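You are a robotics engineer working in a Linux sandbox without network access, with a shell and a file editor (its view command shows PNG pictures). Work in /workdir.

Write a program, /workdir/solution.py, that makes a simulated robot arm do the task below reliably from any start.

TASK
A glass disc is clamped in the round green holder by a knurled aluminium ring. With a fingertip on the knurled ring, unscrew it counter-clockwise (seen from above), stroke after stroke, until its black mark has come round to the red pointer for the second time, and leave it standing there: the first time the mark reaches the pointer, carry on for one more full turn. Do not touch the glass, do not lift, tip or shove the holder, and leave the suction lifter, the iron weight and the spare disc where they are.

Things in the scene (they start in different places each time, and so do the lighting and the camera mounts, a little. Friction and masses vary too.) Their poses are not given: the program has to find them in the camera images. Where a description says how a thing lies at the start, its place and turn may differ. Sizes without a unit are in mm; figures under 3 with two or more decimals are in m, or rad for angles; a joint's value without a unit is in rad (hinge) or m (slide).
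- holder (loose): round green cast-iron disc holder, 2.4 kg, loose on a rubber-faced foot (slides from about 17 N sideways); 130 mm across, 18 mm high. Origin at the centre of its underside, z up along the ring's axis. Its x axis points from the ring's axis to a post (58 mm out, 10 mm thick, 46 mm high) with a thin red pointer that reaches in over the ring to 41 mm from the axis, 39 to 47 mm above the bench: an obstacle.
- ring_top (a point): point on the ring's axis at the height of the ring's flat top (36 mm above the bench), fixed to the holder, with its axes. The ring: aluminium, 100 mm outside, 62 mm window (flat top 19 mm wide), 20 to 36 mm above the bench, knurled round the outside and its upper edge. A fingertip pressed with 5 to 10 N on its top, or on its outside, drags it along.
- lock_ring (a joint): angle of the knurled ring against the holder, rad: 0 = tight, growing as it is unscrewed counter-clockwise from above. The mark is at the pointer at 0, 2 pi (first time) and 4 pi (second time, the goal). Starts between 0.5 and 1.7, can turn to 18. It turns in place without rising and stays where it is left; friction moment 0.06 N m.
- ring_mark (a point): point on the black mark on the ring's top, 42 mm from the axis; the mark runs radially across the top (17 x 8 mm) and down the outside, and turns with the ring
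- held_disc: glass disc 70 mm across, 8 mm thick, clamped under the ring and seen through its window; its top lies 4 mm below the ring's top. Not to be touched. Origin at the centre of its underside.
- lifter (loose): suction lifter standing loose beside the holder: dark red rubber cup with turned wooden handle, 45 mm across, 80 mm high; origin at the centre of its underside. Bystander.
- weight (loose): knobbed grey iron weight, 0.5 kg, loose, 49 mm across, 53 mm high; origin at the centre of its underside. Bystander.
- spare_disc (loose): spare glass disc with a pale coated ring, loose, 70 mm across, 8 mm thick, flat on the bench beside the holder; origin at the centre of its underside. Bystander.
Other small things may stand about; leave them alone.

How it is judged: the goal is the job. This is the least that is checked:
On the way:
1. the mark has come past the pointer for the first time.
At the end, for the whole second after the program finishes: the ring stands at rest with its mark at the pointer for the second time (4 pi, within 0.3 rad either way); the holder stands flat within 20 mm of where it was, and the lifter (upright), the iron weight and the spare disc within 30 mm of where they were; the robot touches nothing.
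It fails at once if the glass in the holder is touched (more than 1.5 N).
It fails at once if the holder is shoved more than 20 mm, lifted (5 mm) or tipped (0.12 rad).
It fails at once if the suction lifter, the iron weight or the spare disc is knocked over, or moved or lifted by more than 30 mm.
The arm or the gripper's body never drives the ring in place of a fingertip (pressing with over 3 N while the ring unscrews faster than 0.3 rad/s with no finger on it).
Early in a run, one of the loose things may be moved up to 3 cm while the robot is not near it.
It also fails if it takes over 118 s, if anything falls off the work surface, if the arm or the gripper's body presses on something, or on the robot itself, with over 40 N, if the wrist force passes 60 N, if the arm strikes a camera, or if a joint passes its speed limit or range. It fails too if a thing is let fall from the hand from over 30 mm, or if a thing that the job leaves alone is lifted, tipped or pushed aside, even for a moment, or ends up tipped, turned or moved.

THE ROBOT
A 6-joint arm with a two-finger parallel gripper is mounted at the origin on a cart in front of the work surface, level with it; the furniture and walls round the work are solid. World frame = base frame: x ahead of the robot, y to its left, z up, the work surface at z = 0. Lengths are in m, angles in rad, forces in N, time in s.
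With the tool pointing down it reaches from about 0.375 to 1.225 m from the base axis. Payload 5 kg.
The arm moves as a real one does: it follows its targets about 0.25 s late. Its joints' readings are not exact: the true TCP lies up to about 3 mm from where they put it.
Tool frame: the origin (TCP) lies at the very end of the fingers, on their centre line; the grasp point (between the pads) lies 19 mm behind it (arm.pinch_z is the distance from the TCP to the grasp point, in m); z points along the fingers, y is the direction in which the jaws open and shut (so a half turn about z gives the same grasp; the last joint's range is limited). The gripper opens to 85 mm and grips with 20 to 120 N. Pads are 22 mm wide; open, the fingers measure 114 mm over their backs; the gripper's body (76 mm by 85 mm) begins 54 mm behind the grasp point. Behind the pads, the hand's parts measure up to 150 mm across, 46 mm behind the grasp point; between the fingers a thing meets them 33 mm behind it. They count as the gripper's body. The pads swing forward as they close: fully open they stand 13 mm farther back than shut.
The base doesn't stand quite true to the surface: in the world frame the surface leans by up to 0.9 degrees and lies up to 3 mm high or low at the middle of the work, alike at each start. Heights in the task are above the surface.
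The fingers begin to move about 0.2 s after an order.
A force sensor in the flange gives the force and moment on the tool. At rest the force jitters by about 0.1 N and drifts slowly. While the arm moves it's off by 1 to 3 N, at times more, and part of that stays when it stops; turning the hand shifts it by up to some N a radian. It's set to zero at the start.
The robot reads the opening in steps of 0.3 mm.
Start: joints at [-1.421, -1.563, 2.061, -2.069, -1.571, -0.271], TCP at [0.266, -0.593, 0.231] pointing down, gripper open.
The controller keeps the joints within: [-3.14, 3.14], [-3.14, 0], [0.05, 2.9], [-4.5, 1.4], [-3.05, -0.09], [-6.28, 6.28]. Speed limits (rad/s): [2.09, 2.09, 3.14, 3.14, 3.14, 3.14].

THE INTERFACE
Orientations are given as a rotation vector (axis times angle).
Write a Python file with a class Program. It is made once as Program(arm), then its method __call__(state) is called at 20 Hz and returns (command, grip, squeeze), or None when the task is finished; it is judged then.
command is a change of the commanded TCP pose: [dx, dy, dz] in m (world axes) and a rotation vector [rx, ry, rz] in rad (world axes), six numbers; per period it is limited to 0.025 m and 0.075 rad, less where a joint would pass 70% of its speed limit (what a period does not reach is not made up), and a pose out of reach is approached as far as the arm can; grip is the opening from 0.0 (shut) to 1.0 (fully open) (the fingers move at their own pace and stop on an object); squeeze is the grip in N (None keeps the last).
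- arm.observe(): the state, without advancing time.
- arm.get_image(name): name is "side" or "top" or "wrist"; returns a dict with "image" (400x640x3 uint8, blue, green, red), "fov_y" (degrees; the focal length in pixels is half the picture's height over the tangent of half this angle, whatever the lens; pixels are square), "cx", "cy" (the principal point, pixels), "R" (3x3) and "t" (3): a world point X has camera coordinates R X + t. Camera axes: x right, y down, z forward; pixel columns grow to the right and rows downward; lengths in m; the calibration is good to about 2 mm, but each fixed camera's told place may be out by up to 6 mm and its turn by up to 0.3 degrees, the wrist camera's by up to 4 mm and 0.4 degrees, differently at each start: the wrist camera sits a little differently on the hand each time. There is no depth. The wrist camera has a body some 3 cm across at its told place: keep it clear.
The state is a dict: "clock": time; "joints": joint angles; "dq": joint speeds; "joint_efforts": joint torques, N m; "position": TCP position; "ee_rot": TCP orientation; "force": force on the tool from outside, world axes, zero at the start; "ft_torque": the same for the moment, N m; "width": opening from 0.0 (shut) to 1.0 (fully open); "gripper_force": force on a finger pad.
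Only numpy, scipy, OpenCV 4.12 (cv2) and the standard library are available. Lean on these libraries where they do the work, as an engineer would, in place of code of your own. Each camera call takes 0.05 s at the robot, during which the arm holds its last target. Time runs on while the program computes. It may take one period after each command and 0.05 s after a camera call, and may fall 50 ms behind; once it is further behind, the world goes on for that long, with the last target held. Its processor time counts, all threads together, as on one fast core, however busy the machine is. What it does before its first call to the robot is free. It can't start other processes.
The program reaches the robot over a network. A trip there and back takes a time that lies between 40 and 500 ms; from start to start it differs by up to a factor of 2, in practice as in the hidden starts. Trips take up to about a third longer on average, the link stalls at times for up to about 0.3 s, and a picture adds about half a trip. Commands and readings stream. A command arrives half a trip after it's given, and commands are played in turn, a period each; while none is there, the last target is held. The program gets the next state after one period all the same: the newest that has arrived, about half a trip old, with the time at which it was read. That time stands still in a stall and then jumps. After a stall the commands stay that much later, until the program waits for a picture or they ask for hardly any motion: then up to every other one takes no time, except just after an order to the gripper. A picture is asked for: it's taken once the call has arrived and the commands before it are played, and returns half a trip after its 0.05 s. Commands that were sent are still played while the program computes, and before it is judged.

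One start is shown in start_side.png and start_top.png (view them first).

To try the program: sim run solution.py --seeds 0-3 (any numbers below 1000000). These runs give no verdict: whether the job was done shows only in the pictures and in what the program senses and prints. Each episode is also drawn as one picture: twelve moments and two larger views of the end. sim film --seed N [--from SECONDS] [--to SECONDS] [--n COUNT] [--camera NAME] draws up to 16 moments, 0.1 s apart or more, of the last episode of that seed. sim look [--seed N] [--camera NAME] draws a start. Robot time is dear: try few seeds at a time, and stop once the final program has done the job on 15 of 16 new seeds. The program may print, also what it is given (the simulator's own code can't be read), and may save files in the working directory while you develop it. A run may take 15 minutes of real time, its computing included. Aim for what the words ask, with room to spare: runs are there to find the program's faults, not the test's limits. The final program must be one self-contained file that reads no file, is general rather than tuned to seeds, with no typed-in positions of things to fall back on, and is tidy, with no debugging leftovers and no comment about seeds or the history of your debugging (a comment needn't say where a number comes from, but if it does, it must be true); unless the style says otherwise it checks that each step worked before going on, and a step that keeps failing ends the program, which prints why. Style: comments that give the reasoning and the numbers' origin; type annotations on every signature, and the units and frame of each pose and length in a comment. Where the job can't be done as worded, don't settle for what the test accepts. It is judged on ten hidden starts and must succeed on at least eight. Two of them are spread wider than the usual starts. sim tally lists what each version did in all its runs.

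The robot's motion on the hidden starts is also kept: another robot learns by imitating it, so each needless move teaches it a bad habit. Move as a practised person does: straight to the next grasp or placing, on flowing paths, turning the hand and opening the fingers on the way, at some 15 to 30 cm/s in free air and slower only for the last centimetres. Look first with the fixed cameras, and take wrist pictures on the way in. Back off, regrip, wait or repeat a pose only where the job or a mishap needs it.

View /workdir/start_side.png

View /workdir/start_top.png

```bash
cd /workdir; ls -la; sim --help; sim run --help; sim look --help; sim film --help; nproc; python3 -V
```

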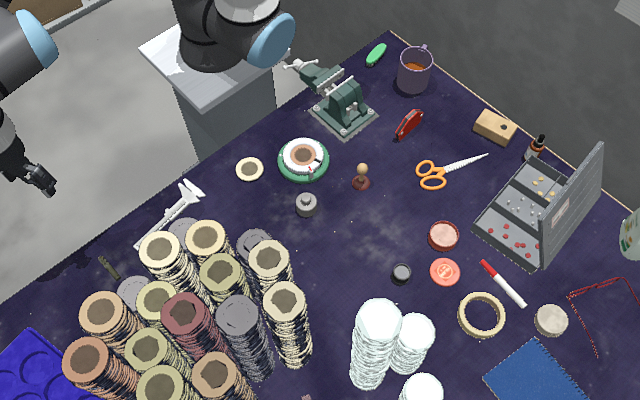

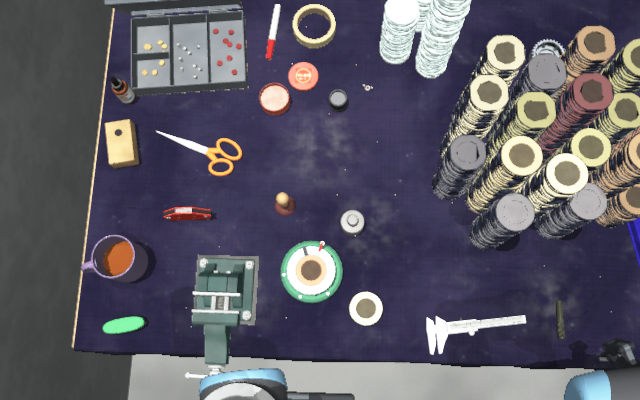

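```text
total 780
drwxr-xr-x  3 agent agent   4096 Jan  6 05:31 .
drwxr-xr-x 23 root  root    4096 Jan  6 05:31 ..
drwxr-xr-x  2 agent agent   4096 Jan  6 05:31 pics
-rw-r--r--  1 agent agent 437888 Jan  1  1970 start_side.png
-rw-r--r--  1 agent agent 346741 Jan  1  1970 start_top.png
usage: sim [-h] {run,look,film,tally} ...

positional arguments:
  {run,look,film,tally}

options:
  -h, --help            show this help message and exit
usage: sim run [-h] [--seeds SEEDS] [--film] program

positional arguments:
  program

options:
  -h, --help     show this help message and exit
  --seeds SEEDS
  --film
usage: sim look [-h] [--seed SEED] [--camera CAMERA]

options:
  -h, --help       show this help message and exit
  --seed SEED
  --camera CAMERA
usage: sim film [-h] [--seed SEED] [--from START] [--to STOP] [--n N]
                [--camera CAMERA]

options:
  -h, --help       show this help message and exit
  --seed SEED
  --from START
  --to STOP
  --n N
  --camera CAMERA
4
Python 3.13.15
```

```bash
cd /workdir; for s in 0 1 2 3 4 5; do sim look --seed $s; done; sim look --seed 0 --camera wrist; ls -la pics; sim tally
```

```text
picture: /workdir/pics/look_1.png
picture: /workdir/pics/look_2.png
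picture: /workdir/pics/look_3.png
picture: /workdir/pics/look_4.png
picture: /workdir/pics/look_5.png
picture: /workdir/pics/look_6.png
picture: /workdir/pics/look_7.png
total 2812
drwxr-xr-x 2 agent agent   4096 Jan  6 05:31 .
drwxr-xr-x 3 agent agent   4096 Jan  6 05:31 ..
-rw-r--r-- 1 agent agent 428595 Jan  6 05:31 look_1.png
-rw-r--r-- 1 agent agent 433633 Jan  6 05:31 look_2.png
-rw-r--r-- 1 agent agent 434381 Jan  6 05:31 look_3.png
-rw-r--r-- 1 agent agent 433240 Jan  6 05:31 look_4.png
-rw-r--r-- 1 agent agent 422101 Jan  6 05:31 look_5.png
-rw-r--r-- 1 agent agent 435864 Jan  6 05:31 look_6.png
-rw-r--r-- 1 agent agent 268831 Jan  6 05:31 look_7.png
no runs yet
```

```bash
cd /workdir; python3 -c "
import cv2,numpy as np
im=[cv2.imread(f'pics/look_{i}.png') for i in range(1,7)]
print(im[0].shape)
cv2.imwrite('m.png',np.vstack([np.hstack(im[i:i+2]) for i in (0,2,4)]))"
```

View /workdir/m.png

View /workdir/pics/look_7.png

```text
(400, 640, 3)
```

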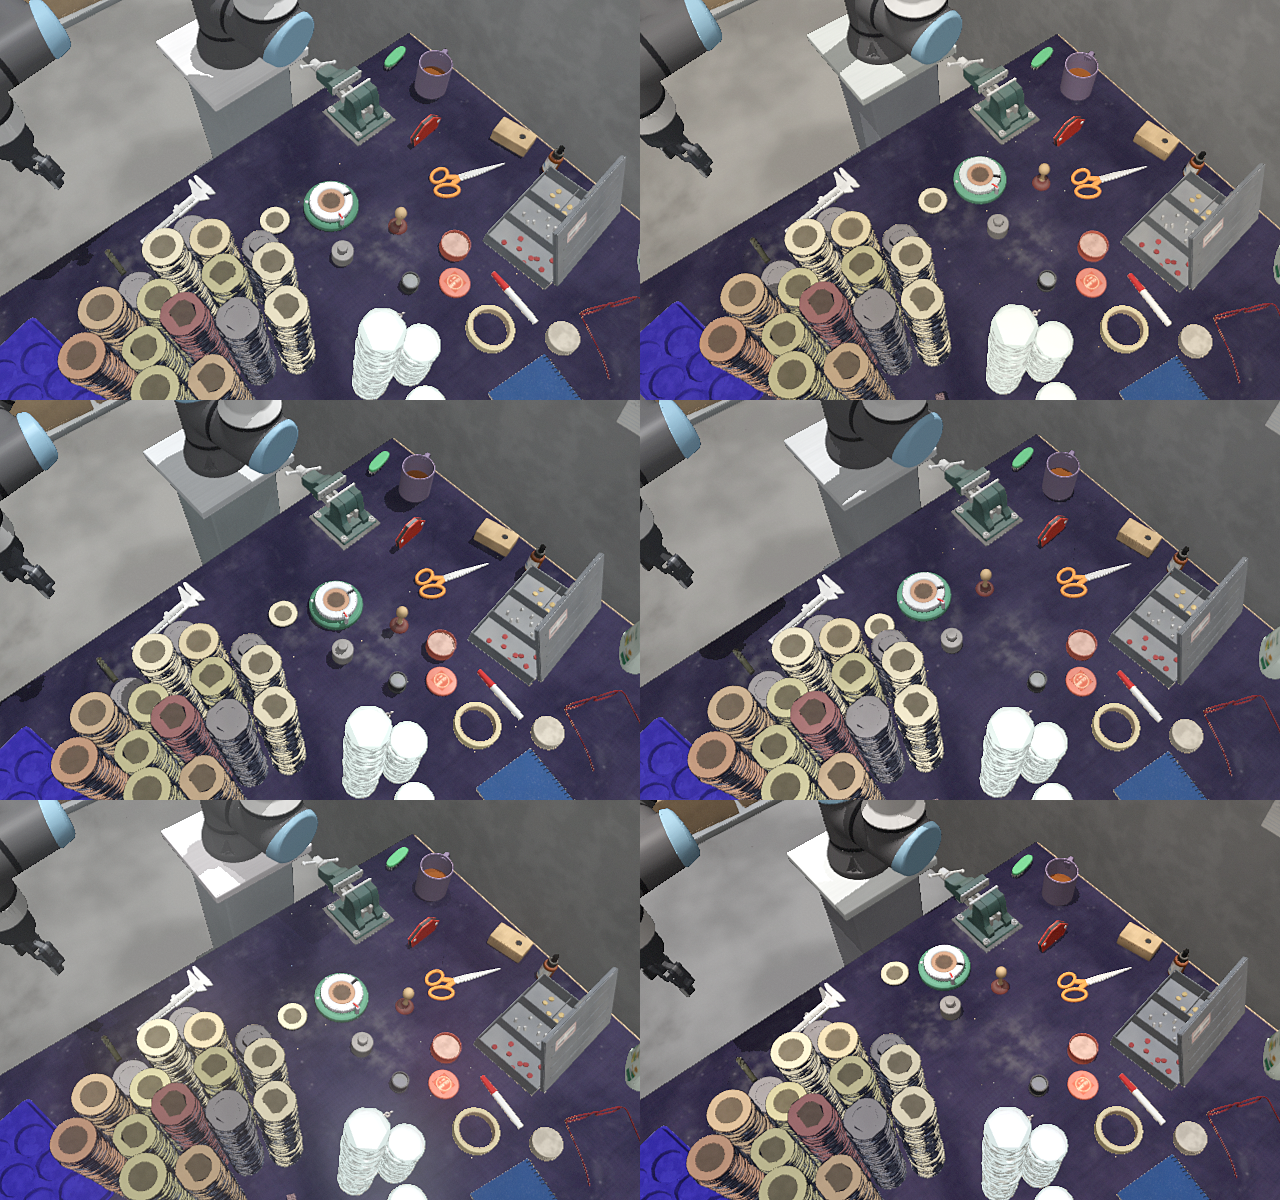

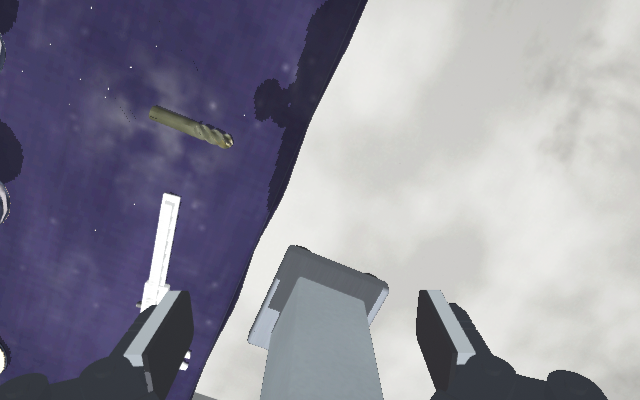

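```bash
cd /workdir; mkdir -p data; cat > probe0.py <<'E'
import numpy as np, pickle, time, os
class Program:
    def __init__(s, arm):
        s.arm=arm
        print([a for a in dir(arm) if not a.startswith('_')], arm.pinch_z)
    def __call__(s, st):
        print(st)
        d={'st':st}
        for n in ('top','side','wrist'):
            d[n]=s.arm.get_image(n); print(n,{k:v for k,v in d[n].items() if k!='image'}, s.arm.observe()['clock'])
        k=len(os.listdir('/workdir/data'))
        pickle.dump(d,open(f'/workdir/data/p0_{k}_{os.getpid()}.pkl','wb'))
        return None
E
sim run probe0.py --seeds 0-2; ls data; sim tally
```

```text
seed 0: ran (2.78 s)
  peaks (forces smoothed over 0.04 s; joint_speed as a share of its limit): {'wrist_N': 0.02, 'joint_speed': 0.0}
  printed:
    ['PlanningError', 'get_image', 'observe', 'pinch_z'] 0.0187
    {'clock': 0.0, 'joints': array([-1.42102552, -1.56331409,  2.06124881, -2.06879023, -1.57080035,
           -0.27106643]), 'dq': array([ 0.0012005 , -0.0005992 , -0.00146858, -0.00166773, -0.00036048,
           -0.00027226]), 'joint_efforts': array([ 2.67640404e-01, -4.23544447e+01, -4.13314383e+01, -4.13617036e+00,
           -8.85543168e-03,  1.18112742e-02]), 'position': array([ 0.26549732, -0.59329417,  0.23132345]), 'ee_rot': array([ 2.63639591e+00, -1.70842791e+00,  5.68929115e-05]), 'force': array([0., 0., 0.]), 'ft_torque': array([-5.61362173e-05, -7.89854512e-04,  4.77791209e-04]), 'gripper_force': 0.0, 'width': 1.0016861826697891}
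    top {'fov_y': 34.66410908073701, 'cx': 339.2707044900532, 'cy': 201.79568486362615, 'R': array([[ 0.00256986, -0.99994642,  0.01002767],
           [-0.98159293, -0.00443741, -0.19093356],
           [ 0.19096783, -0.00935242, -0.98155174]]), 't': array([-0.1028824 ,  0.59269035,  1.25486818])} 0.3417
    side {'fov_y': 38.467507450427824, 'cx': 323.69406438988256, 'cy': 196.73439445047038, 'R': array([[ 0.63461941,  0.77269022, -0.01442331],
           [ 0.67007895, -0.5594502 , -0.48786234],
           [-0.38503558,  0.29994216, -0.87280141]]), 't': array([-0.26210637, -0.42581626,  1.61510745])} 0.8167
    wrist {'fov_y': 53.983398188883456, 'cx': 319.45008894977616, 'cy': 205.3762172791094, 'R': array([[-9.12689963e-01, -4.08652454e-01, -4.51485237e-04],
           [-3.86685777e-01,  8.63270882e-01,  3.24403289e-01],
           [-1.32178446e-01,  2.96254209e-01, -9.45918761e-01]]), 't': array([-0.00718612,  0.57345263,  0.59224412])} 1.3167
seed 1: ran (2.48 s)
  peaks (forces smoothed over 0.04 s; joint_speed as a share of its limit): {'wrist_N': 0.02, 'joint_speed': 0.0}
  printed:
    ['PlanningError', 'get_image', 'observe', 'pinch_z'] 0.0187
    {'clock': 0.0, 'joints': array([-1.42099448, -1.56328564,  2.06120553, -2.06882112, -1.57079158,
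           -0.27098433]), 'dq': array([-0.00037994,  0.00051489, -0.0011315 , -0.00081167,  0.00403737,
            0.00172189]), 'joint_efforts': array([ 2.74095159e-01, -4.23934765e+01, -4.13167063e+01, -4.13174996e+00,
            2.40365624e-02,  2.76236582e-02]), 'position': array([ 0.26552343, -0.5933199 ,  0.23133625]), 'ee_rot': array([ 2.63632844e+00, -1.70847976e+00,  1.14836957e-04]), 'force': array([0., 0., 0.]), 'ft_torque': array([0.00915486, 0.00610289, 0.00344965]), 'gripper_force': 0.0, 'width': 1.0016861826697891}
    top {'fov_y': 34.66410908073701, 'cx': 339.2707044900532, 'cy': 201.79568486362615, 'R': array([[-0.01907183, -0.99975588,  0.01115584],
           [-0.98580005,  0.01694137, -0.16706664],
           [ 0.16683686, -0.0141837 , -0.98588249]]), 't': array([-0.10765068,  0.56313302,  1.26407585])} 0.275
    side {'fov_y': 38.467507450427824, 'cx': 323.69406438988256, 'cy': 196.73439445047038, 'R': array([[ 0.60655589,  0.79495481, -0.01169633],
           [ 0.69505293, -0.53735782, -0.4776484 ],
           [-0.38599401,  0.28159088, -0.87847322]]), 't': array([-0.23814538, -0.45171299,  1.63907724])} 0.675
    wrist {'fov_y': 53.983398188883456, 'cx': 319.45008894977616, 'cy': 205.3762172791094, 'R': array([[-9.12689903e-01, -4.08652588e-01, -4.51532486e-04],
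           [-3.86685941e-01,  8.63270871e-01,  3.24403122e-01],
           [-1.32178380e-01,  2.96254055e-01, -9.45918818e-01]]), 't': array([-0.00718726,  0.5734526 ,  0.59224419])} 1.0667
seed 2: ran (2.59 s)
  peaks (forces smoothed over 0.04 s; joint_speed as a share of its limit): {'wrist_N': 0.02, 'joint_speed': 0.0}
  printed:
    ['PlanningError', 'get_image', 'observe', 'pinch_z'] 0.0187
    {'clock': 0.0, 'joints': array([-1.4209527 , -1.56328458,  2.06122549, -2.06879312, -1.57082535,
           -0.27095943]), 'dq': array([-0.00066494, -0.00091202,  0.00227346,  0.00010804,  0.00292997,
           -0.00195275]), 'joint_efforts': array([ 2.67747334e-01, -4.24197142e+01, -4.13326015e+01, -4.13676375e+00,
           -6.15455772e-03, -2.15360380e-02]), 'position': array([ 0.26553565, -0.59329119,  0.23131982]), 'ee_rot': array([ 2.63635487e+00, -1.70846530e+00,  2.40742130e-05]), 'force': array([0., 0., 0.]), 'ft_torque': array([-0.00014054,  0.00133   ,  0.00100295]), 'gripper_force': 0.0, 'width': 1.0016861826697891}
    top {'fov_y': 34.66410908073701, 'cx': 339.2707044900532, 'cy': 201.79568486362615, 'R': array([[-2.89744172e-02, -9.99579958e-01, -6.24496590e-04],
           [-9.82072825e-01,  2.85833515e-02, -1.86322188e-01],
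           [ 1.86261775e-01, -4.78527568e-03, -9.82488500e-01]]), 't': array([-0.096123  ,  0.5809107 ,  1.28473645])} 0.3
    side {'fov_y': 38.467507450427824, 'cx': 323.69406438988256, 'cy': 196.73439445047038, 'R': array([[ 0.65307201,  0.75724022, -0.00917578],
           [ 0.65616018, -0.57186306, -0.49236822],
           [-0.37808831,  0.31553112, -0.87033864]]), 't': array([-0.31091113, -0.41771324,  1.63728877])} 0.7333
    wrist {'fov_y': 53.983398188883456, 'cx': 319.45008894977616, 'cy': 205.3762172791094, 'R': array([[-9.12689892e-01, -4.08652612e-01, -4.51840115e-04],
           [-3.86686080e-01,  8.63270876e-01,  3.24402945e-01],
           [-1.32178051e-01,  2.96254009e-01, -9.45918879e-01]]), 't': array([-0.00718448,  0.57345385,  0.59224254])} 1.1667
3 run
p0_0_989.pkl
p0_1_987.pkl
p0_2_986.pkl
version 1, probe0.py: 3 runs, on seeds 0-2; peak wrist force 0 N, highest fall 0 mm, largest shift of a thing to be left alone 0 mm
The program as it stands hasn't run.
```

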